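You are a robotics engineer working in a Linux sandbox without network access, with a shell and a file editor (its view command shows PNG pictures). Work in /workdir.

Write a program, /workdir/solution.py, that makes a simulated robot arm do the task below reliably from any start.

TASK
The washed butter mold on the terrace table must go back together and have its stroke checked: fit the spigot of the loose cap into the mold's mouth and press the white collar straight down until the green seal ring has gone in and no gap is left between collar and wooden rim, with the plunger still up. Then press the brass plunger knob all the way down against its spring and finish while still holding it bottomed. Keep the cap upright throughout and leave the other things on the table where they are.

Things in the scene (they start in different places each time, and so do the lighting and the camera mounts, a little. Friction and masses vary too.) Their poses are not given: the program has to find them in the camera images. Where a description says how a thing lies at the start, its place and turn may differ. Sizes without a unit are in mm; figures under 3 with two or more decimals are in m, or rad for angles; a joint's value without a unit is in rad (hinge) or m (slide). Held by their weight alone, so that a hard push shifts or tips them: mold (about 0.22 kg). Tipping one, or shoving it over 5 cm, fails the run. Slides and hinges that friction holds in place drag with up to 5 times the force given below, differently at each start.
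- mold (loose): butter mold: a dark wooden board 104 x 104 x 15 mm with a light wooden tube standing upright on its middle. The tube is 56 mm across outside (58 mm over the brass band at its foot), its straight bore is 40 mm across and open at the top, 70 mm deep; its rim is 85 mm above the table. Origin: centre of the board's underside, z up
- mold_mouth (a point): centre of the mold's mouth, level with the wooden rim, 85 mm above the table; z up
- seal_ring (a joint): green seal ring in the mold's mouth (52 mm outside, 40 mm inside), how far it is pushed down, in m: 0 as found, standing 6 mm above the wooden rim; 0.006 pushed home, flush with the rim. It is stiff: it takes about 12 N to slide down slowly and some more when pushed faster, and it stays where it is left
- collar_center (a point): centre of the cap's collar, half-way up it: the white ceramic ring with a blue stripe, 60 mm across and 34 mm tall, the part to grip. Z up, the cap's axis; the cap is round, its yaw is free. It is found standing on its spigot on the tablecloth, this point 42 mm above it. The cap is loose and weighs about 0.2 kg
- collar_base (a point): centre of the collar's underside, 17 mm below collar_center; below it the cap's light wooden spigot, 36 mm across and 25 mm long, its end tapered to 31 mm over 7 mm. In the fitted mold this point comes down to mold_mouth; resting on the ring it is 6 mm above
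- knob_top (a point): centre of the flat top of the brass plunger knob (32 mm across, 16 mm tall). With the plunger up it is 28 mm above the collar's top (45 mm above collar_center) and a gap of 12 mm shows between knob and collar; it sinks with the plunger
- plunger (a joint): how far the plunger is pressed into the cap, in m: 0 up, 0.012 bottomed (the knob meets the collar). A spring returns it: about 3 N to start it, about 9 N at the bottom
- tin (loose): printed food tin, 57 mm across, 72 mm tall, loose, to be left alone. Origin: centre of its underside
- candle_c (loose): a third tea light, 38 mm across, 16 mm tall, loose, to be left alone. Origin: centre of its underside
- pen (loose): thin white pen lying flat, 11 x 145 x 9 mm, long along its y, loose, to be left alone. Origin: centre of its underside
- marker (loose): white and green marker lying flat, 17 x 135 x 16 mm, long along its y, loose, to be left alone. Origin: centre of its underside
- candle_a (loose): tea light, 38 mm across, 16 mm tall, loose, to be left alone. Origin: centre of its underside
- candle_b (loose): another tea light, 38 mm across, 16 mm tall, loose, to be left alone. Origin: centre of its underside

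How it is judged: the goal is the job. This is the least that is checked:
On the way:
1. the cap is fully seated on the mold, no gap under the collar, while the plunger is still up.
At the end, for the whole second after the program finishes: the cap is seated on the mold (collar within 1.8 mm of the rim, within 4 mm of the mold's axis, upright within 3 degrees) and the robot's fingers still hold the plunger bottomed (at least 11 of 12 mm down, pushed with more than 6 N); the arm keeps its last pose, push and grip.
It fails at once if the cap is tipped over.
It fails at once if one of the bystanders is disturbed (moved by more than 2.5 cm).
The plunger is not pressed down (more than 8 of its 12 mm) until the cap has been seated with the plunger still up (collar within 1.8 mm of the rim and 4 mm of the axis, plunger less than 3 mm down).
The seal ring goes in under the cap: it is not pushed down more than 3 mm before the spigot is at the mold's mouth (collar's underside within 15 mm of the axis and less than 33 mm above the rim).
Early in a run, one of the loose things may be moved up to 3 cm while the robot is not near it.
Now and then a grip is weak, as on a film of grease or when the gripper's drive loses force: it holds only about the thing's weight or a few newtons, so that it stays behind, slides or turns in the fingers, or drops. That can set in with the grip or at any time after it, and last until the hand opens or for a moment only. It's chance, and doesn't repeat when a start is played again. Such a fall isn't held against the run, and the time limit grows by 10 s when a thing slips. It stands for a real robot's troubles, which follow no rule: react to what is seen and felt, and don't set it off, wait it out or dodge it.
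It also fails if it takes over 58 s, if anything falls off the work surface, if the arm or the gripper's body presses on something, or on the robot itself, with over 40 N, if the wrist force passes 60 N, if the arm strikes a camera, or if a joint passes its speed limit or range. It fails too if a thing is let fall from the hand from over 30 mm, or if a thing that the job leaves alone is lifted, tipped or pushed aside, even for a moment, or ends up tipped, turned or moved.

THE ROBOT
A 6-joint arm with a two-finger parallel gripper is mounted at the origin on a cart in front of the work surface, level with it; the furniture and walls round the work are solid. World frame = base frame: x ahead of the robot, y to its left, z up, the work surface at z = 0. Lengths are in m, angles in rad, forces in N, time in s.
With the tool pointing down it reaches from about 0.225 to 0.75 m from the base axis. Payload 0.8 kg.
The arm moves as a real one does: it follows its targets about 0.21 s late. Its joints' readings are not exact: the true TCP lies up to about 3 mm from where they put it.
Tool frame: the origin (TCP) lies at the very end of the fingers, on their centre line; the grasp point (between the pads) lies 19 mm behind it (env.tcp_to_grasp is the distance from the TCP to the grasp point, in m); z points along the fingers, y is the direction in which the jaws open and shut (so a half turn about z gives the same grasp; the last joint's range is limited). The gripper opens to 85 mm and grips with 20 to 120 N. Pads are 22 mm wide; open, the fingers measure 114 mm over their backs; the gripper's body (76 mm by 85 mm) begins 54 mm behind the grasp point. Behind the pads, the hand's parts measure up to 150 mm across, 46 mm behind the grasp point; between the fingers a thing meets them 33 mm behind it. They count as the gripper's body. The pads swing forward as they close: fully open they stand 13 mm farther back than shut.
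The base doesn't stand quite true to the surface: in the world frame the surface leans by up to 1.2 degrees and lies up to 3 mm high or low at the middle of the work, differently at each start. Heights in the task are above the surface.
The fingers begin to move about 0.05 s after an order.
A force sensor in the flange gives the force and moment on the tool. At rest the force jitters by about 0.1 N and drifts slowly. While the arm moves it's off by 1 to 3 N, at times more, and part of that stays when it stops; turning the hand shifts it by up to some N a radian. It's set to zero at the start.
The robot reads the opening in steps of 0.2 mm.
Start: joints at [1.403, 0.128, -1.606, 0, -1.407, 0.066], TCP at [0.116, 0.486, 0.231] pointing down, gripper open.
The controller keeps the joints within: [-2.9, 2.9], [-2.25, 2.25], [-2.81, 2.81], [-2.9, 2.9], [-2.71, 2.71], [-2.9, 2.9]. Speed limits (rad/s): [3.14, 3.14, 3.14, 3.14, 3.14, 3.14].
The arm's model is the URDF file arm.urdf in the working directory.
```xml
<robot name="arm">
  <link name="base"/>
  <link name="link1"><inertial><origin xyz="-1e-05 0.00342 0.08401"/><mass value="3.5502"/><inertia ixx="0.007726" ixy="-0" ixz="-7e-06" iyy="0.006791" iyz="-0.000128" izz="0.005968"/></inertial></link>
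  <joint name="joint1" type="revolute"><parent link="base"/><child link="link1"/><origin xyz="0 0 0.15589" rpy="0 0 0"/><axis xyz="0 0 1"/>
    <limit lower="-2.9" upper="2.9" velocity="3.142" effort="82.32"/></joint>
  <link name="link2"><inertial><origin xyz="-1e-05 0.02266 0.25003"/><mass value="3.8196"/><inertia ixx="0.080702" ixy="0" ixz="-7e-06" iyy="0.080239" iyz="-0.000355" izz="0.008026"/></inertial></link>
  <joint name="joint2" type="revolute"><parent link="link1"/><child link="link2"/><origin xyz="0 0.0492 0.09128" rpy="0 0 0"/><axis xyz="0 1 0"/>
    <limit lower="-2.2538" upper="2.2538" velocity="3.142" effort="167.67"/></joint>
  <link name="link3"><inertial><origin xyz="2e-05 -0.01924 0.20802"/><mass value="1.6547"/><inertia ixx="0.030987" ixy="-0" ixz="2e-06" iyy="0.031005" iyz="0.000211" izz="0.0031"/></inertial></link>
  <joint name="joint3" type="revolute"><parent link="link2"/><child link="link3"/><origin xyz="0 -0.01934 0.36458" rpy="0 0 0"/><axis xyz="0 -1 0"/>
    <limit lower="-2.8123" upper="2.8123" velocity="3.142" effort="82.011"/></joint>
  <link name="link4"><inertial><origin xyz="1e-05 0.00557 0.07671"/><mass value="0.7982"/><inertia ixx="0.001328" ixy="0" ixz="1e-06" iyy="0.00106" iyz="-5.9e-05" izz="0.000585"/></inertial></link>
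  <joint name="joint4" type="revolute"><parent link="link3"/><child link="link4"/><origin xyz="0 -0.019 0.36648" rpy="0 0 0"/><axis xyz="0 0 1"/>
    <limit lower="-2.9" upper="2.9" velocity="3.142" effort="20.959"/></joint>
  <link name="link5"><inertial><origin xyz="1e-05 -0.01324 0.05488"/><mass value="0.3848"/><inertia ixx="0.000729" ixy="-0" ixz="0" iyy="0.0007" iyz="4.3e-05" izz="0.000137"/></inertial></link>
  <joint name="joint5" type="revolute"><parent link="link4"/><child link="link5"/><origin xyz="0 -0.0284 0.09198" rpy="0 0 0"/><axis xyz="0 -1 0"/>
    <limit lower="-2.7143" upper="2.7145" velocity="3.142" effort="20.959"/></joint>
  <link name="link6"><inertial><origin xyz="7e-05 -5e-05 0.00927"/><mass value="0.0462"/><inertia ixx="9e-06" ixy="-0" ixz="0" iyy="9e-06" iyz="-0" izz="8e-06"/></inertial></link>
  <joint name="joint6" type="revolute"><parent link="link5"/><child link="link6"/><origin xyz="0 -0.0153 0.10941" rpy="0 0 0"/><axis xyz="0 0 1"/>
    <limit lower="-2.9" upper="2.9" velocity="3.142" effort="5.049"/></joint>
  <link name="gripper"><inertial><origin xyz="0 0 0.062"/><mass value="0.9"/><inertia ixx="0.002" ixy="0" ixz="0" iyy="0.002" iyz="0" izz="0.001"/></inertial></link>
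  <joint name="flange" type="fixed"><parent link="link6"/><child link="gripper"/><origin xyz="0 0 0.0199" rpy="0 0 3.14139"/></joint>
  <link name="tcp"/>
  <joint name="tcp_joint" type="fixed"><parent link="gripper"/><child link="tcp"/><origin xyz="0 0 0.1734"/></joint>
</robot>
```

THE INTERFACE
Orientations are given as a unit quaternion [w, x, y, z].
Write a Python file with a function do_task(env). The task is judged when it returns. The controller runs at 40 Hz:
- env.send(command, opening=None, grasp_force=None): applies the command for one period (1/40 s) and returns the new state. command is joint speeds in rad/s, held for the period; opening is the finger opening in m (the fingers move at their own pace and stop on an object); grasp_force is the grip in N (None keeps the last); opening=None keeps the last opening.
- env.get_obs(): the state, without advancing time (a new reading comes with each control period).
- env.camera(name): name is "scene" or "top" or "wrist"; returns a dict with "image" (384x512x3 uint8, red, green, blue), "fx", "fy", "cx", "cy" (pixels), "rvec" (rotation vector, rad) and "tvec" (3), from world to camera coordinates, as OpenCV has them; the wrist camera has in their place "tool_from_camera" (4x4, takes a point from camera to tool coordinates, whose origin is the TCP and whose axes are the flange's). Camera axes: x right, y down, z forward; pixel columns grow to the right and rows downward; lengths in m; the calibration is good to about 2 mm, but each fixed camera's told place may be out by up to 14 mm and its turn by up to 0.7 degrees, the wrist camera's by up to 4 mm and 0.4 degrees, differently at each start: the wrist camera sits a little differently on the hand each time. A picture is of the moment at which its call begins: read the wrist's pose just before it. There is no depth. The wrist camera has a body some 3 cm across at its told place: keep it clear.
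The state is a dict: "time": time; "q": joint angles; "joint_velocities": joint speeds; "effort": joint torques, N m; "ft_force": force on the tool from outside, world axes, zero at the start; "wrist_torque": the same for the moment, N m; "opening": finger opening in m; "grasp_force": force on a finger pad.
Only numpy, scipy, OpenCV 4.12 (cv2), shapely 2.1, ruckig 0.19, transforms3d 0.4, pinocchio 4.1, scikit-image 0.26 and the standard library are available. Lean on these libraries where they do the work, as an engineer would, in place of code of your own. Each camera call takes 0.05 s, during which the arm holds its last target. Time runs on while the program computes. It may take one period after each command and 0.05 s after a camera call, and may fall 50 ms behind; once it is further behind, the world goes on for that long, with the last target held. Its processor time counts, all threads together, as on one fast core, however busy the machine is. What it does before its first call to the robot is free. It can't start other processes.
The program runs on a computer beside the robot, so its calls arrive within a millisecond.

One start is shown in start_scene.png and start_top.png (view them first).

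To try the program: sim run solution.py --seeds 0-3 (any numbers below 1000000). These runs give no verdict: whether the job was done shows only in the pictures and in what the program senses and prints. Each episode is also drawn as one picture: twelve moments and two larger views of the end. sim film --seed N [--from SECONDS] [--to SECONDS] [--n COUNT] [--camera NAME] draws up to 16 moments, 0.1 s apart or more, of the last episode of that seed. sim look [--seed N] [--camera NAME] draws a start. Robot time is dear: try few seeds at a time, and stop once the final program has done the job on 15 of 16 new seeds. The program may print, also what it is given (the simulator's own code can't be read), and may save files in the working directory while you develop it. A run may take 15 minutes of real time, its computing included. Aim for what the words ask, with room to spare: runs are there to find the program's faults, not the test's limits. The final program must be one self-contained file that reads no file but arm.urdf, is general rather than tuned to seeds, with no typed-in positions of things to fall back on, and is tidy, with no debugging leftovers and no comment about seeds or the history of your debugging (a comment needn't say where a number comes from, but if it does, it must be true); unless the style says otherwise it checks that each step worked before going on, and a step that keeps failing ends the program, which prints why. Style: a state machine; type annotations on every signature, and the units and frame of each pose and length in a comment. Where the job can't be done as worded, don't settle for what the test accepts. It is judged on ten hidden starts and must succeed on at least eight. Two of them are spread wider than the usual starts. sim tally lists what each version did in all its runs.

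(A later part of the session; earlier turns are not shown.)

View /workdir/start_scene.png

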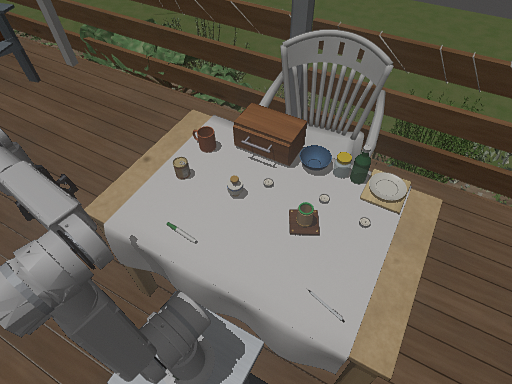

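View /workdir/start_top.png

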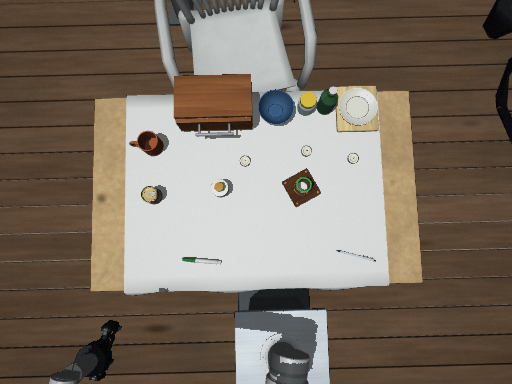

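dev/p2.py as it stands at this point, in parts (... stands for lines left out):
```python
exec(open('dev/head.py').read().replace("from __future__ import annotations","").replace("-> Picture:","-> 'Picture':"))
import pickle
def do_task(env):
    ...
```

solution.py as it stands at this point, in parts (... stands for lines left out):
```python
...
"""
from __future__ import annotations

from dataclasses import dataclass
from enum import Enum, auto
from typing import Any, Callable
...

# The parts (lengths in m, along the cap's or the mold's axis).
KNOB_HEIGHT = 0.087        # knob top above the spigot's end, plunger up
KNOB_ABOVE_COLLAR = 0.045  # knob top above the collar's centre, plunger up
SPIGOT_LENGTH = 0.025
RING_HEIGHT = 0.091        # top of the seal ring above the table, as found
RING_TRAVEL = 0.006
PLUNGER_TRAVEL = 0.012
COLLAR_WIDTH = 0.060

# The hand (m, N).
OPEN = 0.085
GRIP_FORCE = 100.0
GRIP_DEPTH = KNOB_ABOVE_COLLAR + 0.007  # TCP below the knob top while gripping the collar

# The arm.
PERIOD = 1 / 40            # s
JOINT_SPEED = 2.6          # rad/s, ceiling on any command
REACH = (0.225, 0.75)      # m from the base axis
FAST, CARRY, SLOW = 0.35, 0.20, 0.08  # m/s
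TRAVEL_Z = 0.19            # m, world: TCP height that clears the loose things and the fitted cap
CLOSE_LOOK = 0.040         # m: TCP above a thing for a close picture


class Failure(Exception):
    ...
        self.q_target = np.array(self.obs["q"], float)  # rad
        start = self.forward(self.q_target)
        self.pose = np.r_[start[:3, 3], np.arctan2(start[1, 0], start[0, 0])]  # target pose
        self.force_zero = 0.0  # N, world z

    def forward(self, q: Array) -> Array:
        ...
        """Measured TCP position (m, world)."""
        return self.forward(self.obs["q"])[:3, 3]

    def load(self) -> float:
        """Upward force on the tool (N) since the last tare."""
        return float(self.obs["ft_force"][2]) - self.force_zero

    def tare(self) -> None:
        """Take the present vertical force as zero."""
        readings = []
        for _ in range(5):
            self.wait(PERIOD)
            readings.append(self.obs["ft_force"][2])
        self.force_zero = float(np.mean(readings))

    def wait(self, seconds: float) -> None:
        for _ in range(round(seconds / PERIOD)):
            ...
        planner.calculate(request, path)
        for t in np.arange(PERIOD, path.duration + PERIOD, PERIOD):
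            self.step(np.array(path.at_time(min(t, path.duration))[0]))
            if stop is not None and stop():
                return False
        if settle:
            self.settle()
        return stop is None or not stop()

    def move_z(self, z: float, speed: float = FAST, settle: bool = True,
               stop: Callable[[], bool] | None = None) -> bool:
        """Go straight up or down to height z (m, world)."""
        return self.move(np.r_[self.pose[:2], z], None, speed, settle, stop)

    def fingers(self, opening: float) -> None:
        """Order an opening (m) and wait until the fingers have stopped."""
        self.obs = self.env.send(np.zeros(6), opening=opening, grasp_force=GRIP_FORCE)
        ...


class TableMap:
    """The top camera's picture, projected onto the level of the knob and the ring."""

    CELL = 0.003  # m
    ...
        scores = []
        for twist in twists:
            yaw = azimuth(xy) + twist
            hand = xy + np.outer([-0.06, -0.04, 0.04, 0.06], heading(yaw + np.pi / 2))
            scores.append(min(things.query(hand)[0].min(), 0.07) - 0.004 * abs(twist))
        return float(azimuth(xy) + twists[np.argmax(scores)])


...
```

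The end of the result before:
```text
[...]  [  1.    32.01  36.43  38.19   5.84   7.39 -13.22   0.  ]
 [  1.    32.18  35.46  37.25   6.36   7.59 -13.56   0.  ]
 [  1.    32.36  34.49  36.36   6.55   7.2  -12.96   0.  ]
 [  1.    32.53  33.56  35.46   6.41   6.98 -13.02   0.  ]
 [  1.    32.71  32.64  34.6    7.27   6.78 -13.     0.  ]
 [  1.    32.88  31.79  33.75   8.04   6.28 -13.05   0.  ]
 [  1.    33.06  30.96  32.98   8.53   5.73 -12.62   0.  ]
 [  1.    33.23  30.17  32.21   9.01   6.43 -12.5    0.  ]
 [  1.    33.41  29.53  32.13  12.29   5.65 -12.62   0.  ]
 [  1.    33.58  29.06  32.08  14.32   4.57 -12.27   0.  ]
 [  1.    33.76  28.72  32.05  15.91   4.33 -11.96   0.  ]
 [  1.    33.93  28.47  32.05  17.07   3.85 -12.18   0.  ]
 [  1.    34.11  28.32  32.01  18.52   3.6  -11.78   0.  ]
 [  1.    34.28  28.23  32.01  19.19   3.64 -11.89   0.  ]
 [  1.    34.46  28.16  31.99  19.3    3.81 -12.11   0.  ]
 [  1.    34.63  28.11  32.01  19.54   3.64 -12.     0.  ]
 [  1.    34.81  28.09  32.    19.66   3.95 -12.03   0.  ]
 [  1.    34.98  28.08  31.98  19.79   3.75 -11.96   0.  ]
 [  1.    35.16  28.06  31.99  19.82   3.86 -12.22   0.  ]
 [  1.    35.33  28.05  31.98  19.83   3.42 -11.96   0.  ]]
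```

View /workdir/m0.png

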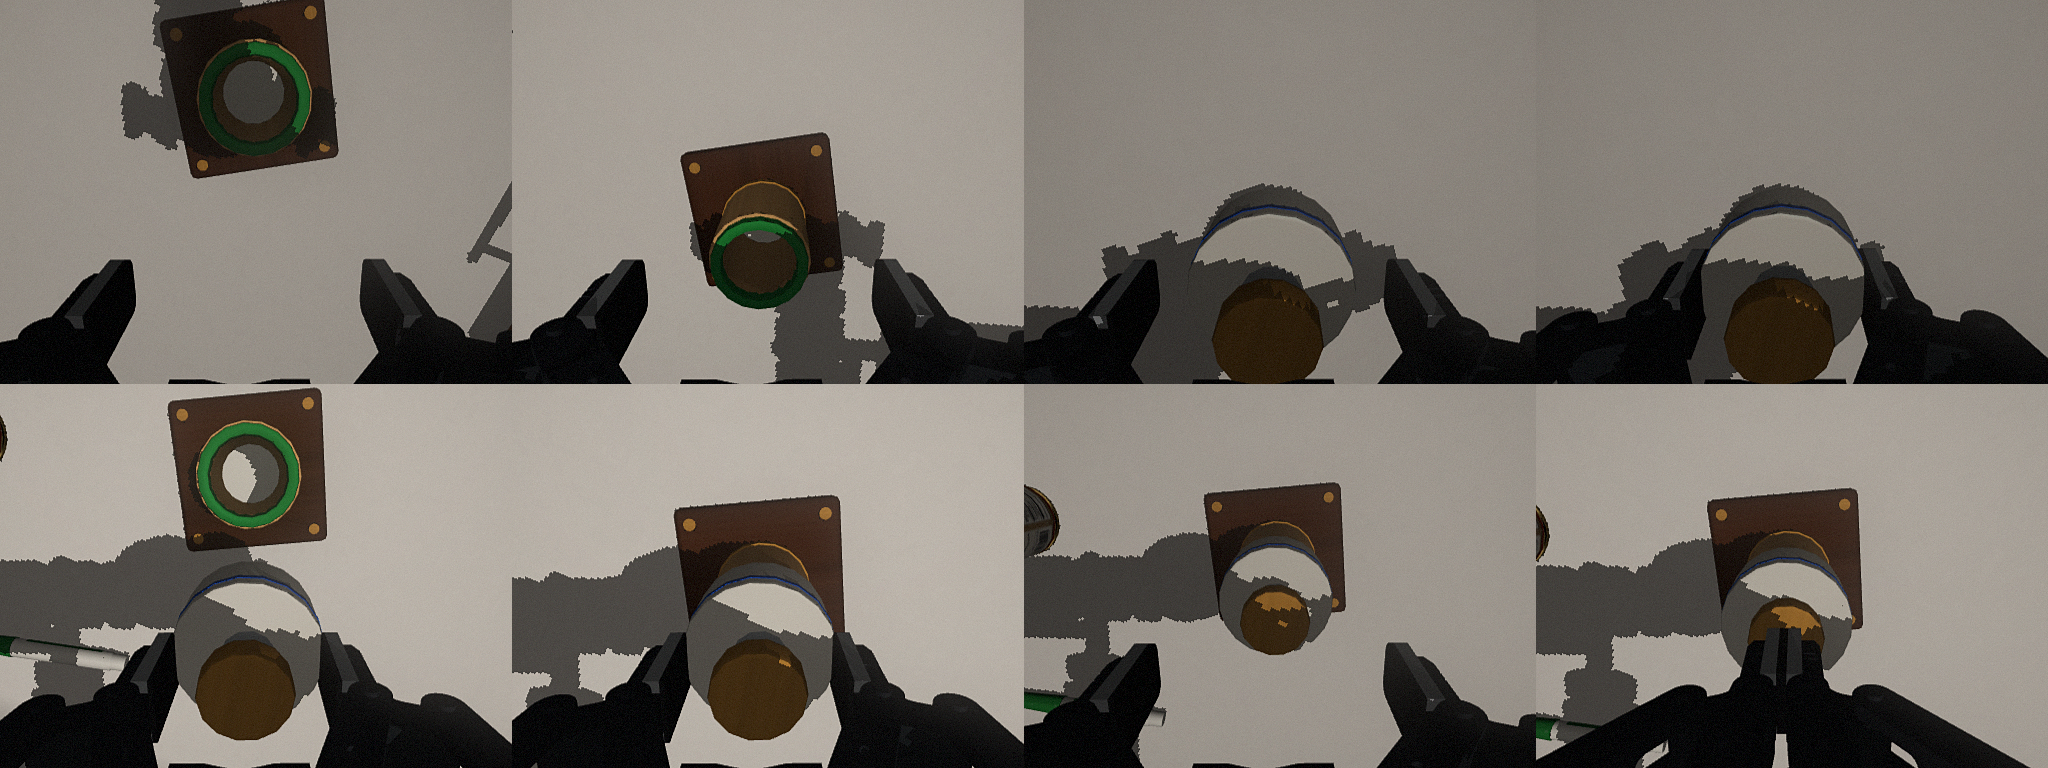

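```bash
cd /workdir; python - <<'E'
s=open('dev/head.py').read()
def rep(a,b):
    global s
    assert s.count(a)==1,a
    s=s.replace(a,b)
rep('''RING_TRAVEL = 0.006
PLUNGER_TRAVEL = 0.012
COLLAR_WIDTH = 0.060
''','''RING_TRAVEL = 0.006
PLUNGER_TRAVEL = 0.012
''')
rep('''KNOB_ABOVE_COLLAR = 0.045  # knob top above the collar's centre, plunger up
SPIGOT_LENGTH = 0.025
''','''SPIGOT_LENGTH = 0.025
KNOB_ABOVE_BASE = KNOB_HEIGHT - SPIGOT_LENGTH  # knob top above the collar's underside
''')
rep('''OPEN = 0.085
GRIP_FORCE = 100.0
GRIP_DEPTH = KNOB_ABOVE_COLLAR + 0.007  # TCP below the knob top while gripping the collar
''','''OPEN = 0.085
GRIP_OPENING = 0.044       # ordered when gripping: narrower than the collar, wider than the knob
LEAST_HOLD = 0.050         # a smaller opening means that the collar is not between the pads
GRIP_FORCE = 100.0
GRIP_DEPTH = 0.052         # TCP below the knob top while gripping the collar

# Vertical forces (N).
BUMP_FORCE = 7.0           # ends a guarded move
SEAT_FORCES = (28.0, 48.0)  # on the collar: the second only if the ring's whole stroke is not felt
KNOB_FORCE = 17.0          # on the knob, about twice the spring's force at the bottom
''')
rep('''FAST, CARRY, SLOW = 0.35, 0.20, 0.08  # m/s
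TRAVEL_Z = 0.19            # m, world: TCP height that clears the loose things and the fitted cap
CLOSE_LOOK = 0.040         # m: TCP above a thing for a close picture
''','''FAST, GENTLE, SLOW, CREEP = 0.35, 0.20, 0.07, 0.02  # m/s
TRAVEL_Z = 0.19            # m, world: TCP height that clears the loose things and the fitted cap
KNOB_CLEARANCE = 0.018     # m: TCP above the knob top for a close picture
CARRY_CLEARANCE = 0.025    # m: the carried spigot's end above the ring
MOST_TRIES = 5             # entries into any one state
''')
rep('''        self.force_zero = 0.0  # N, world z''','''        self.force_zero = np.zeros(3)  # N, world''')
rep('''    def load(self) -> float:
        """Upward force on the tool (N) since the last tare."""
        return float(self.obs["ft_force"][2]) - self.force_zero

    def tare(self) -> None:
        """Take the present vertical force as zero."""
        readings = []
        for _ in range(5):
            self.wait(PERIOD)
            readings.append(self.obs["ft_force"][2])
        self.force_zero = float(np.mean(readings))
''','''    def force(self) -> Array:
        """Force on the tool (N, world) since the last tare."""
        return self.obs["ft_force"] - self.force_zero

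    def bumped(self) -> bool:
        return bool(self.force()[2] > BUMP_FORCE)

    def holding(self) -> bool:
        return bool(LEAST_HOLD < self.obs["opening"] < OPEN - 0.02)

    def holding_firmly(self) -> bool:
        return self.holding() and self.obs["grasp_force"] > GRIP_FORCE / 2

    def tare(self) -> None:
        """Take the present force as zero."""
        readings = []
        for _ in range(4):
            self.wait(PERIOD)
            readings.append(self.obs["ft_force"])
        self.force_zero = np.mean(readings, axis=0)
''')
rep('''            if stop is not None and stop():
                return False
        if settle:
            self.settle()
        return stop is None or not stop()
''','''            if stop is not None and stop():
                self.relax()
                return False
        if settle:
            self.settle()
        return stop is None or not stop()
''')
rep('''    def fingers(self''','''    def relax(self) -> None:
        """Bring the target back to where the tool is, which brakes it and ends any push."""
        start, goal = self.pose.copy(), np.r_[self.tcp(), self.pose[3]]
        for share in np.linspace(0, 1, 7)[1:]:
            self.step(start + share * (goal - start))
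        self.settle()

    def press(self, force: float, floor: float) -> float | None:
        """Push down until the tool stands still under `force` (N), and keep pushing.

        Returns the stroke (m) made under load, or None if the TCP sank to floor (m, world z)
        or never came to rest.  The target gives way to sideways forces.
        """
        heights, loads = [], []
        touch_z = self.tcp()[2]  # m, world: the lowest height reached without load
        for _ in range(round(9.0 / PERIOD)):
            felt, z = self.force(), self.tcp()[2]
            heights.append(z)
            loads.append(felt[2])
            if z < floor:
                return None
            if np.mean(loads[-3:]) < 2.5:
                touch_z = min(touch_z, z)
            if len(loads) >= 10 and min(loads[-10:]) > force - 2 and np.ptp(heights[-10:]) < 0.00015:
                return float(touch_z - z)
            velocity = np.zeros(4)  # m/s, world; yaw stays
            if felt[2] < force:
                velocity[2] = -np.clip(0.0005 * (force - felt[2]), 0.0015, 0.007)
            if felt[2] > BUMP_FORCE:
                velocity[:2] = 0.0003 * (felt[:2] - np.clip(felt[:2], -1.5, 1.5))
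            self.step(self.pose + velocity * PERIOD)
        return None

    def fingers(self''')
rep('''            hand = xy + np.outer([-0.06, -0.04, 0.04, 0.06], heading(yaw + np.pi / 2))
            scores.append(min(things.query(hand)[0].min(), 0.07) - 0.004 * abs(twist))
''','''            jaws = xy + np.outer([-0.06, -0.04, 0.04, 0.06], heading(yaw + np.pi / 2))
            jaw_room = min(things.query(jaws)[0].min(), 0.07)
            camera_room = min(things.query(xy + 0.075 * heading(yaw))[0], 0.05)
            scores.append(jaw_room + 0.3 * camera_room - 0.004 * abs(twist))
''')
rep("""The top camera's picture, projected""","""A fixed camera's picture, projected""")
s+='''

class State(Enum):
    SURVEY = auto()
    MEASURE_MOLD = auto()
    FIND_CAP = auto()
    GRIP = auto()
    LIFT = auto()
    CARRY = auto()
    SET_DOWN = auto()
    AIM = auto()
    INSERT = auto()
    SEAT = auto()
    CHECK_SEAT = auto()
    PRESS_KNOB = auto()
    DONE = auto()


class Job:
    """The state machine: each state's method does one step, checks it and names the next state."""

    def __init__(self, env: Any) -> None:
        self.env = env
        self.arm = Arm(env)
        self.eye = WristEye()
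        self.park = self.arm.pose.copy()  # pose that leaves the fixed cameras' view free
        self.tries: Counter[State] = Counter()
        self.trouble = "no fault was noted"
        self.mold_measured = False
        self.stroke_felt = False
        self.ring = np.full(3, np.nan)     # m, world: centre of the seal ring's top as found
        self.knob = np.full(3, np.nan)     # m, world: knob top where the cap last stood
        self.gripped = np.full(3, np.nan)  # m, tool: knob top just after gripping
        self.held = np.full(3, np.nan)     # m, tool: knob top as last seen in the hand
        self.twist = 0.0                   # rad: the tool's yaw less the bearing of its goal

    def run(self) -> None:
        steps = {
            State.SURVEY: self.survey, State.MEASURE_MOLD: self.measure_mold,
            State.FIND_CAP: self.find_cap, State.GRIP: self.grip, State.LIFT: self.lift,
            State.CARRY: self.carry, State.SET_DOWN: self.set_down, State.AIM: self.aim,
            State.INSERT: self.insert, State.SEAT: self.seat, State.CHECK_SEAT: self.check_seat,
            State.PRESS_KNOB: self.press_knob,
        }
        state = State.SURVEY
        while state is not State.DONE:
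            self.tries[state] += 1
            if self.tries[state] > MOST_TRIES:
                raise Failure(f"{state.name} was tried {MOST_TRIES} times; last: {self.trouble}")
            state = steps[state]()

    # Helpers

    def note(self, text: str) -> None:
        print(f"{self.arm.obs['time']:5.1f} s  {text}")

    def recover(self, trouble: str, state: State) -> State:
        self.trouble = trouble
        self.note(f"{trouble} -> {state.name}")
        return state

    def yaw_at(self, place: Array) -> float:
        """Tool yaw (rad) for handling the cap at place (m, world)."""
        return azimuth(place) + self.twist

    def on_mold(self, knob: Array) -> bool:
        """Whether a knob top (m, world) belongs to a cap whose spigot is well inside the mold."""
        offset = knob - self.ring
        return bool(np.linalg.norm(offset[:2]) < 0.008 and abs(offset[2] - KNOB_ABOVE_BASE) < 0.013)

    def touch_height(self) -> float:
        """TCP height (m, world) at which the held collar meets the ring as found."""
        return float(self.ring[2] + KNOB_ABOVE_BASE + self.held[2])

    def carry_height(self) -> float:
        """TCP height (m, world) at which the held cap passes over the mold."""
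        return self.touch_height() + SPIGOT_LENGTH + CARRY_CLEARANCE

    def see_held(self, picture: Picture) -> bool:
        """Update the knob's place in the hand from a picture; False if it is not there."""
        guess = picture.world_from_tool @ np.r_[self.held + [0, 0, 0.003], 1]
        sighting = self.eye.find(KNOB, picture, guess[:3], 0.025, height_doubt=0.008)
        if sighting is None or not self.arm.holding():
            return False
        self.held = np.linalg.solve(picture.world_from_tool, np.r_[sighting.place, 1])[:3]
        return True

    def see_knob(self, within: float) -> bool:
        """Update the standing cap's place from a new picture, searching `within` (m) of it."""
        sighting = self.eye.find(KNOB, self.arm.picture(), self.knob, within, height_doubt=0.006)
        if sighting is not None:
            self.knob = sighting.place
        return sighting is not None

    def let_go(self) -> None:
        """Open the hand round the standing cap and rise clear of its knob."""
        self.arm.relax()
        self.knob = self.arm.tcp() - [0, 0, self.held[2]]
        self.arm.fingers(OPEN)
        self.arm.move_z(self.knob[2] + KNOB_CLEARANCE, GENTLE)

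    # States

    def survey(self) -> State:
        """Find the cap and the mold roughly, with the fixed cameras in turn."""
        if not np.allclose(self.arm.pose, self.park):
            self.arm.fingers(OPEN)
            self.arm.move_z(self.park[2], GENTLE, settle=False)
            self.arm.move(self.park[:3], self.park[3])
        last_time_failed = self.tries[State.SURVEY] > 1 + self.tries[State.GRIP]
        use_scene = last_time_failed and self.tries[State.SURVEY] % 2 == 0
        table = TableMap(self.env.camera("scene" if use_scene else "top"))
        cap = table.cap()
        if cap is None:
            return self.recover("no upright cap is in sight", State.SURVEY)
        self.knob = np.r_[cap, KNOB_HEIGHT]
        self.twist = table.free_yaw(cap) - azimuth(cap)
        if self.mold_measured:
            return State.FIND_CAP
        mold = table.mold()
        if mold is None:
            return self.recover("the mold is not in sight", State.SURVEY)
        self.ring = np.r_[mold, RING_HEIGHT]
        return State.MEASURE_MOLD

    def measure_mold(self) -> State:
        """Picture the ring from opposite sides, which fixes both it and the camera's mount."""
        side = np.pi / 2 if self.twist < 0 else -np.pi / 2
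        sightings = []
        # Twist (rad), TCP ahead of the ring along the tool's x (m), TCP above the ring (m).
        for twist, ahead, above in ((side, 0.0, 0.10), (side, -0.05, 0.05), (-side, 0.015, 0.05)):
            yaw = azimuth(self.ring) + twist
            self.arm.move(self.ring + np.r_[ahead * heading(yaw), above], yaw)
            sighting = self.eye.find(RING, self.arm.picture(), self.ring, 0.09, height_doubt=0.006)
            if sighting is None:
                return self.recover("the ring is not where it was expected", State.SURVEY)
            sightings.append(sighting)
            self.ring = sighting.place
        self.ring, misfit = self.eye.calibrate(sightings)
        if misfit > 0.0006:
            return self.recover("the pictures of the ring disagree", State.MEASURE_MOLD)
        self.mold_measured = True
        self.note(f"ring at {self.ring.round(4)}")
        return State.FIND_CAP

    def find_cap(self) -> State:
        """Look for the cap from above, on the table or in the mold, and go down to it."""
        self.arm.move(np.r_[self.knob[:2], TRAVEL_Z], self.yaw_at(self.knob))
        if not self.see_knob(0.09):
            self.knob = self.ring + [0, 0, KNOB_ABOVE_BASE]
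            if not self.see_knob(0.04):
                return self.recover("no upright cap is where it was expected", State.SURVEY)
        self.arm.move(self.knob + [0, 0, KNOB_CLEARANCE], speed=GENTLE)
        return State.GRIP

    def grip(self) -> State:
        """From just above the knob, centre on the cap and take it by the collar."""
        arm = self.arm
        if not self.see_knob(0.04):
            return self.recover("the knob is not under the hand", State.SURVEY)
        self.note(f"knob at {self.knob.round(4)}")
        arm.tare()
        arm.move(self.knob + [0, 0, 0.010], speed=GENTLE, settle=False)
        if not arm.move_z(self.knob[2] - GRIP_DEPTH, SLOW, stop=arm.bumped):
            arm.move_z(self.knob[2] + KNOB_CLEARANCE, GENTLE)
            return self.recover("the hand met something on its way down", State.GRIP)
        arm.tare()
        arm.fingers(GRIP_OPENING)
        self.held = np.array([0, 0, -GRIP_DEPTH])
        if not self.see_held(arm.picture()) or np.linalg.norm(self.held[:2]) > 0.004:
            self.let_go()
            return self.recover("the collar is not centred between the pads", State.GRIP)
        self.gripped = self.held
        return State.SEAT if self.on_mold(self.knob) else State.LIFT

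    def lift(self) -> State:
        """Raise the cap a little, see that it has come along, then raise it to carrying height."""
        arm = self.arm
        arm.move_z(arm.pose[2] + 0.010, SLOW)
        if not self.see_held(arm.picture()) or np.linalg.norm(self.held - self.gripped) > 0.002:
            return self.recover("the cap slipped on lifting", State.SET_DOWN)
        if not (arm.holding_firmly() and arm.move_z(self.carry_height(), GENTLE, settle=False,
                                                    stop=lambda: not arm.holding_firmly())):
            return self.recover("the grip went weak on lifting", State.SET_DOWN)
        return State.CARRY

    def set_down(self) -> State:
        """Stand the cap where it was picked up, so as to grip it anew."""
        arm = self.arm
        if not arm.holding():
            return self.recover("the cap left the hand", State.SURVEY)
        if not arm.move(np.r_[self.knob[:2], arm.pose[2]], self.yaw_at(self.knob), GENTLE,
                        stop=lambda: not arm.holding()):
            return self.recover("the cap fell on the way back", State.SURVEY)
        self.see_held(arm.picture())
        arm.tare()
        stand_z = self.knob[2] + self.held[2]  # m, world: TCP height with the spigot on the table
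        if arm.move_z(min(arm.pose[2], stand_z + 0.008), SLOW, settle=False, stop=arm.bumped):
            arm.move_z(stand_z - 0.002, CREEP, stop=arm.bumped)
        self.see_held(arm.picture())
        self.let_go()
        return State.GRIP

    def carry(self) -> State:
        """Bring the cap beside the mold, where the camera sees the ring past the collar."""
        arm, yaw = self.arm, self.yaw_at(self.ring)
        beside = np.r_[self.ring[:2] - 0.065 * heading(yaw), self.carry_height()]
        if not arm.move(beside, yaw, GENTLE, stop=lambda: not arm.holding()):
            return self.recover("the cap fell while being carried", State.SURVEY)
        return State.AIM

    def aim(self) -> State:
        """Check how the cap sits in the hand and whether the mold is still in its place."""
        picture = self.arm.picture()
        if not self.see_held(picture) or np.linalg.norm((self.held - self.gripped)[:2]) > 0.003:
            return self.recover("the cap turned or slipped in the fingers", State.SET_DOWN)
        sighting = self.eye.find(RING, picture, self.ring, 0.06)
        if sighting is None:
            self.mold_measured = False
            return self.recover("the ring is out of sight", State.SET_DOWN)
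        shift = np.linalg.norm((sighting.place - self.ring)[:2])
        self.note(f"ring seen {shift * 1e3:.1f} mm from its place, "
                  f"cap slid {(self.held - self.gripped)[2] * 1e3:.1f} mm")
        self.ring[2] = sighting.place[2]
        if shift > 0.002:
            self.ring = sighting.place
        if shift > 0.008:
            return self.recover("the mold has moved", State.CARRY)
        return State.INSERT

    def insert(self) -> State:
        """Lower the spigot into the mouth until the collar is just above the ring."""
        arm = self.arm
        mouth_z = self.touch_height() + SPIGOT_LENGTH  # m, world: TCP as the spigot's end enters
        if not arm.move(np.r_[self.ring[:2], self.carry_height()], speed=GENTLE,
                        stop=lambda: not arm.holding()):
            return self.recover("the cap fell beside the mold", State.SURVEY)
        arm.tare()
        if arm.move_z(mouth_z + 0.006, SLOW, settle=False, stop=arm.bumped):
            arm.move_z(self.touch_height() + 0.004, CREEP, stop=arm.bumped)
        if not self.see_held(arm.picture()):
            return self.recover("the cap left the hand over the mold", State.SURVEY)
        if not self.on_mold(arm.tcp() - [0, 0, self.held[2]]):
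            arm.move_z(self.carry_height(), SLOW)
            return self.recover("the spigot caught on the mouth", State.CARRY)
        return State.SEAT

    def seat(self) -> State:
        """Push the gripped collar down until the ring is in and the collar stops on the rim."""
        arm = self.arm
        floor = self.touch_height() - RING_TRAVEL - 0.006  # m, world: only a slipping hand gets here
        stroke, before = 0.0, self.held
        for force in SEAT_FORCES:
            travel = arm.press(force, floor)
            if travel is None or not self.see_held(arm.picture()):
                self.see_held(arm.picture())
                self.let_go()
                return self.recover("the fingers slid down the collar", State.GRIP)
            stroke += travel
            pushed = stroke - abs(before[2] - self.held[2])
            self.note(f"ring pushed {pushed * 1e3:.1f} mm, stopped under {arm.force()[2]:.0f} N")
            self.stroke_felt = pushed > RING_TRAVEL - 0.001
            if self.stroke_felt:
                break
        self.let_go()
        return State.CHECK_SEAT

    def check_seat(self) -> State:
        """See that the released cap stands on the mold's axis, at the seated height."""
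        if not self.see_knob(0.03) or not self.on_mold(self.knob):
            return self.recover("the cap is not on the mold", State.SURVEY)
        gap = self.knob[2] - KNOB_ABOVE_BASE - (self.ring[2] - RING_TRAVEL)
        self.note(f"gap under the collar looks like {gap * 1e3:.1f} mm")
        if gap > RING_TRAVEL * (0.8 if self.stroke_felt else 0.5):
            return self.recover("a gap is left under the collar", State.GRIP)
        return State.PRESS_KNOB

    def press_knob(self) -> State:
        """Bottom the plunger with the shut fingertips and keep pushing."""
        arm = self.arm
        arm.fingers(0.0)
        arm.move(self.knob + [0, 0, 0.007], speed=SLOW)
        arm.tare()
        stroke = arm.press(KNOB_FORCE, self.knob[2] - PLUNGER_TRAVEL - 0.010)
        if stroke is None or stroke < PLUNGER_TRAVEL - 0.003:
            arm.move_z(self.knob[2] + KNOB_CLEARANCE, SLOW)
            arm.fingers(OPEN)
            return self.recover("the plunger's stroke was not felt", State.CHECK_SEAT)
        self.note(f"plunger bottomed after {stroke * 1e3:.1f} mm, "
                  f"held with {arm.force()[2]:.0f} N")
        return State.DONE


def do_task(env: Any) -> None:
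    try:
        Job(env).run()
    except Failure as failure:
        print(f"Stopped: {failure}")
'''
rep("from dataclasses","from collections import Counter\nfrom dataclasses")
rep('''        last_time_failed = self.tries[State.SURVEY] > 1 + self.tries[State.GRIP]
        use_scene = last_time_failed and self.tries[State.SURVEY] % 2 == 0
        table = TableMap(self.env.camera("scene" if use_scene else "top"))
''','''        table = TableMap(self.env.camera(("top", "scene")[self.surveys_in_vain % 2]))
        self.surveys_in_vain += 1
''')
rep('''        self.mold_measured = False
        self.stroke_felt''','''        self.surveys_in_vain = 0
        self.mold_measured = False
        self.stroke_felt''')
rep('''        self.arm.move(self.knob + [0, 0, KNOB_CLEARANCE], speed=GENTLE)
        return State.GRIP''','''        self.surveys_in_vain = 0
        self.arm.move(self.knob + [0, 0, KNOB_CLEARANCE], speed=GENTLE)
        return State.GRIP''')
rep('''            self.mold_measured = False
            return self.recover("the ring is out of sight", State.SET_DOWN)''','''            self.mold_measured = False
            return self.recover("the ring is out of sight", State.SET_DOWN)''')
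rep('''        self.let_go()
        return State.GRIP

    def carry''','''        self.let_go()
        return State.GRIP if self.mold_measured else State.SURVEY

    def carry''')
open('solution.py','w').write(s)
E
cat > dev/w.py <<'E'
import sys,types,pickle,numpy as np
M=types.ModuleType('sol'); sys.modules['sol']=M; exec(open('solution.py').read(),M.__dict__)
class Tap:
    def __init__(s,env): s.e=env; s.log=[]; s.pics=[]
    def get_obs(s): return s.e.get_obs()
    def send(s,*a,**k): o=s.e.send(*a,**k); s.log.append(o); return o
    def camera(s,n): o=s.e.get_obs(); c=s.e.camera(n); s.pics.append((n,o,c)); return c
def do_task(env):
    t=Tap(env)
    try: M.do_task(t)
    finally:
        k=int(abs(t.pics[0][2]['tvec'][0])*1e6); print('log',k); pickle.dump((t.log,t.pics),open(f'data/w_{k}.pkl','wb'))
E
sim run dev/w.py --seeds 2-5
```

```text
seed 2: ran (31.81 s, 0.08 s of it while the program computed)
  peaks (forces smoothed over 0.04 s; joint_speed as a share of its limit): {'wrist_N': 28.17, 'joint_speed': 0.63}
  printed:
      6.5 s  ring at [ 0.5785 -0.1692  0.0884]
      9.8 s  knob at [0.5139 0.2937 0.088 ]
     16.7 s  ring seen 0.5 mm from its place, cap slid 0.2 mm
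     23.1 s  ring pushed 6.0 mm, stopped under 29 N
     24.9 s  gap under the collar looks like -0.0 mm
     30.5 s  plunger bottomed after 12.2 mm, held with 18 N
    log 94225
seed 3: ran (30.97 s, 0.09 s of it while the program computed)
  peaks (forces smoothed over 0.04 s; joint_speed as a share of its limit): {'wrist_N': 28.14, 'joint_speed': 0.63}
  printed:
      5.7 s  ring at [0.5113 0.2449 0.0918]
      9.0 s  knob at [ 0.3794 -0.1229  0.0803]
     15.6 s  ring seen 0.4 mm from its place, cap slid 0.3 mm
     22.0 s  ring pushed 6.0 mm, stopped under 30 N
     23.9 s  gap under the collar looks like 0.4 mm
     29.7 s  plunger bottomed after 12.2 mm, held with 17 N
    log 74677
seed 4: ran (47.58 s, 0.08 s of it while the program computed)
  peaks (forces smoothed over 0.04 s; joint_speed as a share of its limit): {'wrist_N': 47.95, 'joint_speed': 0.63}
  printed:
      6.3 s  ring at [ 0.4988 -0.1812  0.0947]
      9.5 s  knob at [0.4535 0.2241 0.085 ]
     12.6 s  the cap slipped on lifting -> SET_DOWN
     15.5 s  knob at [0.4533 0.2242 0.0849]
     22.2 s  ring seen 0.8 mm from its place, cap slid 0.1 mm
     30.4 s  the fingers slid down the collar -> GRIP
     30.4 s  knob at [ 0.4997 -0.1809  0.1465]
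     34.4 s  the fingers slid down the collar -> GRIP
     34.4 s  knob at [ 0.5003 -0.1806  0.1464]
     37.9 s  ring pushed -3.0 mm, stopped under 30 N
     39.5 s  ring pushed 0.2 mm, stopped under 47 N
     41.5 s  gap under the collar looks like -0.8 mm
     46.3 s  plunger bottomed after 12.2 mm, held with 18 N
    log 89132
seed 5: ran (29.95 s, 0.07 s of it while the program computed)
  peaks (forces smoothed over 0.04 s; joint_speed as a share of its limit): {'wrist_N': 28.96, 'joint_speed': 0.64}
  printed:
      5.8 s  ring at [0.401  0.1182 0.091 ]
      9.0 s  knob at [ 0.6211 -0.1658  0.0784]
     15.2 s  ring seen 0.5 mm from its place, cap slid -0.1 mm
     21.7 s  ring pushed 5.5 mm, stopped under 30 N
     23.6 s  gap under the collar looks like -0.9 mm
     28.6 s  plunger bottomed after 12.2 mm, held with 18 N
    log 85214
seed 2 drawn, picture: /workdir/pics/film_10_2.png
seed 3 drawn, picture: /workdir/pics/film_10_3.png
seed 4 drawn, picture: /workdir/pics/film_10_4.png
seed 5 drawn, picture: /workdir/pics/film_10_5.png
4 run
```

View /workdir/pics/film_10_4.png

```bash
cd /workdir; cat > dev/lg.py <<'E'
import sys,pickle,numpy as np,pinocchio as pin
np.set_printoptions(precision=1,suppress=True,linewidth=150)
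m=pin.buildModelFromUrdf('arm.urdf'); d=m.createData(); F=m.getFrameId('tcp')
L,P=pickle.load(open(f'data/w_{sys.argv[1]}.pkl','rb')); a,b,n=float(sys.argv[2]),float(sys.argv[3]),int(sys.argv[4])
for o in [o for o in L if a<=o['time']<=b][::n]:
    pin.framesForwardKinematics(m,d,o['q']); print(f"{o['time']:.2f}",d.oMf[F].translation*1e3,o['ft_force'],f"{o['opening']*1e3:.1f} {o['grasp_force']:.1f}")
E
python dev/lg.py 89132 11 13 4; python dev/lg.py 89132 23 46.5 7
```

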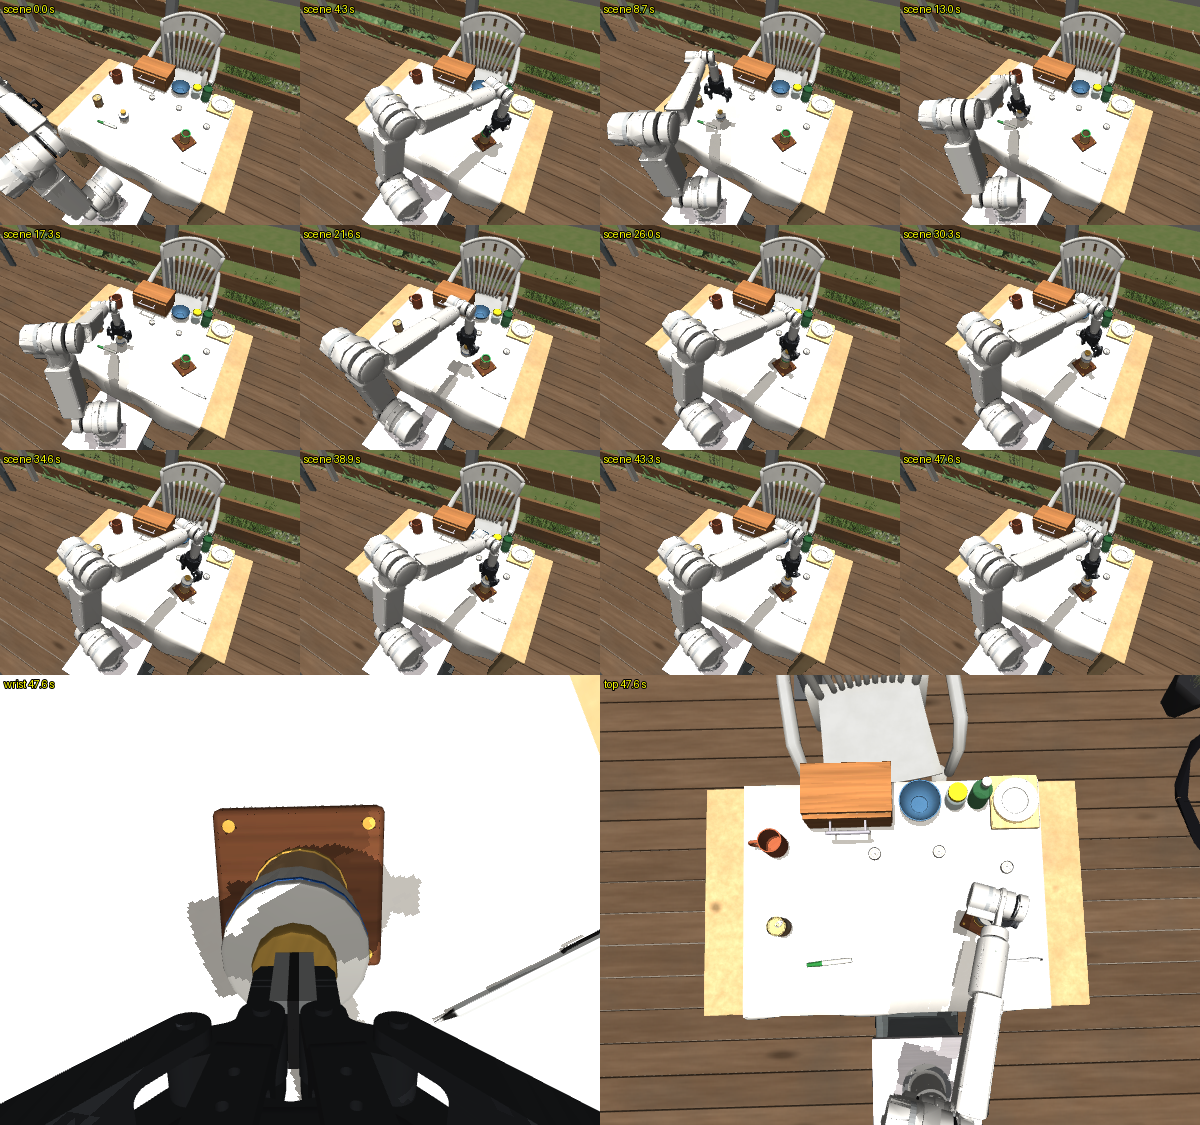

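```text
11.01 [454.  224.4  44.6] [-0.1  6.5  0.6] 85.4 0.0
11.11 [453.9 224.3  39.1] [-0.   6.  -0.1] 85.4 0.0
11.21 [453.9 224.3  35.8] [-0.1  6.   0.4] 85.4 0.0
11.31 [454.  224.3  34.5] [-0.1  6.2  0.2] 85.4 0.0
11.41 [454.1 224.4  34. ] [-0.3  6.6  0.5] 85.4 0.0
11.51 [454.1 224.4  33.9] [0.1 6.6 0.5] 85.4 0.0
11.61 [454.1 224.4  33.7] [-0.1  6.4  0.6] 73.2 0.0
11.71 [454.1 224.4  33.7] [-2.1  5.4 13.7] 59.0 29.0
11.81 [454.9 224.7  34.3] [0.8 7.1 7.7] 57.4 105.1
11.96 [454.9 224.7  34.3] [0.5 7.2 7.6] 57.4 105.1
12.06 [454.9 224.7  34.3] [0.5 7.2 7.2] 57.4 105.1
12.16 [454.6 224.6  34.6] [ 1.1  7.  -0.3] 57.4 106.2
12.26 [453.1 223.7  36.1] [ 0.7  7.2 -2.5] 57.1 106.5
12.36 [452.8 223.5  39. ] [ 0.6  6.1 -1.5] 57.1 106.5
12.46 [453.5 224.   41.5] [ 0.6  6.1 -2.7] 57.1 106.5
12.56 [453.8 224.2  42.7] [ 0.3  6.1 -2.9] 57.1 106.5
12.71 [453.8 224.2  43.1] [ 0.1  6.3 -2.5] 57.1 106.5
12.81 [453.9 224.3  43.3] [ 0.4  5.8 -2.3] 57.1 106.5
12.91 [453.9 224.3  43.4] [-0.1  5.8 -2.6] 57.1 106.5
23.01 [ 495.4 -179.   156.8] [ 3.6  9.2 -2.3] 57.1 106.6
23.18 [ 498.3 -180.8  157.1] [ 2.8  9.  -2. ] 57.1 106.6
23.36 [ 499.  -181.1  157.3] [ 2.6  8.7 -1.4] 57.1 106.6
23.53 [ 499.2 -181.2  157.2] [ 2.5  8.7 -1.6] 57.1 106.6
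23.71 [ 499.7 -181.4  155.9] [ 2.6  8.  -1.6] 57.1 106.6
23.88 [ 499.6 -181.4  148. ] [ 3.8  9.  -1. ] 57.1 106.6
24.06 [ 499.1 -181.3  140.5] [ 4.1  8.6 -1.7] 57.1 106.6
24.23 [ 499.3 -181.4  138.6] [ 3.3  8.1 -1.7] 57.1 106.6
24.41 [ 499.4 -181.4  137.3] [ 3.5  8.9 -1.8] 57.1 106.6
24.58 [ 499.3 -181.4  134.4] [ 3.1  9.4 -2.3] 57.1 106.6
24.76 [ 499.3 -181.3  130.9] [ 4.5  9.1 -1.7] 57.1 106.6
24.93 [ 499.3 -181.4  127.5] [ 3.1  8.2 -2.3] 57.1 106.6
25.11 [ 499.3 -181.3  124. ] [ 3.9  8.1 -2. ] 57.1 106.6
25.28 [ 499.3 -181.3  120.5] [ 3.2  9.3 -2.3] 57.1 106.6
25.46 [ 499.3 -181.3  117. ] [ 3.5  8.6 -2.6] 57.1 106.6
25.63 [ 499.3 -181.4  113.6] [ 3.7  8.9 -2.6] 57.1 106.6
25.81 [ 499.3 -181.3  111.7] [ 3.6  8.9 -1.7] 57.1 106.6
26.03 [ 499.4 -181.4  111. ] [ 4.   9.1 -1.4] 57.1 106.6
26.21 [ 499.3 -181.4  110. ] [ 3.7  8.9 -2.2] 57.1 106.6
26.38 [ 499.3 -181.4  108.7] [ 3.1  9.  -2.7] 57.1 106.6
26.56 [ 499.3 -181.3  107.5] [ 3.3  8.6 -2.4] 57.1 106.6
26.73 [ 499.3 -181.3  106.3] [ 2.9  8.9 -1.9] 57.1 106.6
26.91 [ 499.3 -181.4  105.1] [ 2.8  9.7 -1.9] 57.1 106.6
27.08 [ 499.3 -181.3  103.9] [ 3.2  9.4 -1.7] 57.1 106.6
27.26 [ 499.3 -181.3  102.6] [ 3.5  9.1 -1.1] 57.1 106.6
27.43 [ 499.5 -181.4  101.9] [3.3 9.8 2.6] 57.1 107.0
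27.61 [ 499.9 -181.7  101.7] [ 1.  10.4  9.3] 57.1 107.7
27.78 [ 500.1 -181.8  101.3] [ 0.1 10.7 11.3] 57.1 107.9
27.96 [ 500.  -181.8  100.1] [-0.3 10.5 11.2] 57.1 107.9
28.13 [ 500.  -181.8   98.9] [-0.2 10.5 10.6] 57.1 107.9
28.31 [ 500.  -181.8   97.6] [ 0.6  9.8 10.6] 57.1 108.0
28.48 [ 500.  -181.8   96.4] [ 0.5  9.4 10.7] 57.1 108.0
28.71 [ 500.2 -181.9   95.8] [-0.1 10.3 15.5] 57.1 108.4
28.88 [ 500.3 -181.9   95.9] [2.  9.  5.5] 57.1 107.4
29.06 [ 500.2 -181.9   96. ] [2.8 8.8 2.4] 57.1 107.1
29.23 [ 500.2 -182.    95.9] [3.1 8.7 0.1] 76.8 0.0
29.41 [ 500.3 -182.1   96.1] [ 3.3  8.3 -0.1] 85.0 0.0
29.58 [ 500.2 -182.    96.5] [ 2.7  8.3 -0.6] 85.0 0.0
29.76 [ 499.8 -181.9  106.4] [ 3.6  7.4 -0.2] 85.0 0.0
29.93 [ 500.7 -182.1  133.1] [4.1 8.1 0.3] 85.0 0.0
30.11 [ 501.1 -182.2  154.4] [2.7 8.6 0.5] 85.0 0.0
30.28 [ 500.4 -182.   159.6] [ 3.9  9.3 -0.5] 85.0 0.0
30.51 [ 500.2 -182.   160.6] [ 3.7  9.5 -0.7] 85.0 0.0
30.68 [ 500.3 -182.   161. ] [ 3.5  9.8 -0.8] 85.0 0.0
30.86 [ 500.6 -182.1  160.6] [ 3.6  9.9 -0.5] 85.0 0.0
31.03 [ 500.2 -181.7  158.5] [ 2.9  8.8 -0.5] 85.0 0.0
31.21 [ 500.3 -181.4  154.9] [3.4 8.7 0.5] 85.0 0.0
31.38 [ 500.2 -181.2  145.5] [2.6 8.2 0.2] 85.0 0.0
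31.56 [ 500.1 -181.1  133.7] [2.4 8.3 0.1] 85.0 0.0
31.73 [ 500.2 -181.1  121.6] [2.4 8.9 0. ] 85.0 0.0
31.91 [ 500.2 -181.1  109.5] [ 3.2  8.3 -0.3] 85.0 0.0
32.08 [ 500.  -181.1   99.6] [ 2.7  8.  -0.2] 85.0 0.0
32.26 [ 500.1 -181.1   96. ] [ 2.9  8.5 -0.3] 85.0 0.0
32.43 [ 500.3 -181.2   95.5] [ 3.1  8.8 -0.6] 85.0 0.0
32.61 [ 500.2 -181.2   95.3] [ 2.7  8.8 -0.7] 69.4 0.0
32.78 [ 500.7 -181.4   96.1] [2.6 9.1 5. ] 57.1 106.2
33.06 [ 500.7 -181.4   96.1] [2.5 9.4 5.9] 57.1 106.4
33.23 [ 500.4 -181.2   95.4] [3.5 8.5 0.4] 73.4 0.0
33.41 [ 500.9 -181.3   96.1] [ 3.6  8.9 -0.1] 85.0 0.0
33.58 [ 501.  -181.3   96.5] [ 3.6  8.8 -0.2] 85.0 0.0
33.76 [ 500.5 -181.2  103.7] [ 4.1  9.5 -0.3] 85.0 0.0
33.93 [ 501.4 -181.4  128.8] [3.8 9.5 0.1] 85.0 0.0
34.11 [ 502.  -181.6  151.3] [ 4.1  9.2 -0.8] 85.0 0.0
34.28 [ 501.3 -181.4  157.5] [3.1 8.7 0.2] 85.0 0.0
34.51 [ 501.  -181.5  158.6] [ 3.3  8.7 -0.5] 85.0 0.0
34.68 [ 501.  -181.5  159. ] [ 3.4  8.8 -0.3] 85.0 0.0
34.86 [ 501.2 -181.6  158.7] [ 3.4  8.8 -1.1] 85.0 0.0
35.03 [ 500.8 -181.5  157.2] [3.8 8.7 0.3] 85.0 0.0
35.21 [ 501.  -181.2  152. ] [3.7 8.3 0.7] 85.0 0.0
35.38 [ 500.8 -180.9  140.7] [2.7 8.4 0.2] 85.0 0.0
35.56 [ 500.8 -180.8  128.5] [3.3 8.4 0.1] 85.0 0.0
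35.73 [ 500.8 -180.8  116.4] [3.7 9.  0.1] 85.0 0.0
35.91 [ 500.8 -180.7  104.6] [4.2 8.3 0.2] 85.0 0.0
36.08 [ 500.7 -180.7   97.3] [3.8 9.1 0.2] 85.0 0.0
36.26 [ 500.9 -180.8   95.6] [ 3.8  9.1 -0. ] 85.0 0.0
36.43 [ 500.9 -180.8   95.3] [3.9 8.9 0. ] 79.4 0.0
36.61 [ 501.2 -181.    96.1] [ 2.7 10.7 10.8] 57.4 103.4
36.83 [ 501.4 -181.1   96.2] [2.6 9.5 5.5] 57.1 106.7
37.01 [ 501.4 -181.1   96.1] [ 1.4 10.2  9.1] 57.1 107.2
37.18 [ 501.5 -181.2   96.1] [-0.5 11.2 14.4] 57.1 107.7
37.36 [ 502.1 -181.4   96. ] [-1.6 11.3 18.8] 57.1 108.2
37.53 [ 502.4 -181.6   96. ] [-2.3 12.3 23.8] 57.1 108.7
37.71 [ 502.5 -181.6   96. ] [-3.5 12.7 27.7] 57.1 109.1
37.88 [ 502.5 -181.6   96. ] [-3.9 13.1 29.9] 57.1 109.2
38.11 [ 502.5 -181.6   96. ] [-3.6 12.8 31.4] 57.1 109.5
38.28 [ 502.5 -181.6   95.9] [-5.2 13.2 36.7] 57.1 109.9
38.46 [ 502.6 -181.6   95.9] [-6.3 14.2 41.1] 57.1 110.4
38.63 [ 502.6 -181.6   95.9] [-6.7 14.4 44.4] 57.1 110.8
38.81 [ 502.6 -181.6   95.9] [-6.5 14.3 45.1] 57.1 111.1
38.98 [ 502.6 -181.7   95.9] [-5.9 13.9 45.3] 57.1 111.1
39.16 [ 502.6 -181.7   95.9] [-5.  13.9 45.8] 57.1 111.2
39.33 [ 502.6 -181.7   95.9] [-4.2 13.2 46.2] 57.1 111.2
39.51 [ 502.6 -181.7   95.9] [-3.7 13.2 46.4] 57.1 111.2
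39.73 [ 502.6 -181.6   95.9] [-0.9 11.7 32.6] 57.1 110.0
39.91 [ 502.5 -181.5   96.1] [0.1 8.9 9.1] 57.1 107.1
40.08 [ 502.6 -181.5   96.1] [1.1 9.  3.8] 57.1 106.7
40.26 [ 502.9 -181.    95.6] [3.7 9.2 0.1] 73.4 0.0
40.43 [ 503.1 -181.5   96.1] [3.5 8.3 0.1] 85.0 0.0
40.61 [ 503.  -181.7   96.3] [3.6 8.2 0.3] 85.0 0.0
40.78 [ 502.5 -181.6  103.5] [ 3.4  8.2 -0.5] 85.0 0.0
40.96 [ 503.3 -181.8  129.1] [ 4.3  9.1 -0.7] 85.0 0.0
41.13 [ 503.9 -182.   153.5] [ 3.2  9.6 -0.5] 85.0 0.0
41.31 [ 503.2 -181.8  161.1] [ 3.9  8.9 -0.3] 85.0 0.0
41.48 [ 502.9 -181.7  162.2] [ 3.6  8.2 -0.7] 85.0 0.0
41.71 [ 503.  -181.8  162.9] [ 3.7  8.3 -0.8] 69.4 0.0
41.88 [ 503.  -181.8  163. ] [ 3.8  8.1 -0.3] 43.4 0.0
42.06 [ 503.  -181.8  163.1] [ 3.9  8.  -0.4] 15.8 0.0
42.23 [ 503.  -181.8  163.1] [ 3.8  8.3 -0.6] 0.0 0.0
42.41 [ 503.  -181.9  163.1] [ 3.8  8.1 -0.4] 0.0 0.0
42.58 [ 503.4 -182.   162.5] [3.6 7.6 0.3] 0.0 0.0
42.76 [ 502.6 -181.7  157.2] [ 4.5  8.7 -0.1] 0.0 0.0
42.93 [ 502.4 -181.1  154.6] [3.7 8.7 0.6] 0.0 0.0
43.11 [ 502.6 -180.8  154.2] [4.1 8.7 0. ] 0.0 0.0
43.28 [ 502.6 -180.7  153.5] [ 3.8  8.1 -0.7] 0.0 0.0
43.46 [ 502.5 -180.7  152.3] [3.3 8.9 0.3] 0.0 0.0
43.63 [ 502.6 -180.7  151.5] [2.5 9.4 3.2] 0.0 1.4
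43.81 [ 502.6 -180.7  150.2] [2.9 9.1 3.5] 0.0 1.6
43.98 [ 502.6 -180.7  148.9] [3.  9.2 3.7] 0.0 1.9
44.16 [ 502.6 -180.7  147.7] [2.8 9.3 4.5] 0.0 2.2
44.33 [ 502.6 -180.7  146.5] [1.4 9.1 4.9] 0.0 2.5
44.51 [ 502.6 -180.7  145.4] [1.6 9.2 5.6] 0.0 2.7
44.68 [ 502.6 -180.7  144.5] [2.  9.4 6.3] 0.0 2.9
44.86 [ 502.6 -180.8  143.6] [1.3 9.1 6.6] 0.0 3.1
45.03 [ 502.6 -180.8  142.7] [0.7 9.7 6.8] 0.0 3.3
45.21 [ 502.6 -180.8  141.9] [0.6 9.2 7.3] 0.0 3.5
45.38 [ 502.6 -180.8  141.1] [0.6 8.5 7.6] 0.0 3.7
45.56 [ 502.6 -180.8  140.3] [0.6 8.7 7.9] 0.0 3.9
45.73 [ 502.6 -180.8  139.6] [0.9 8.9 8.5] 0.0 4.0
45.91 [ 502.7 -180.8  139.5] [-0.2  9.5 12.8] 0.0 6.0
46.08 [ 502.7 -180.8  139.4] [-1.6 10.4 15.3] 0.0 7.5
46.26 [ 502.8 -180.9  139.4] [-2.  10.7 18.3] 0.0 8.8
```

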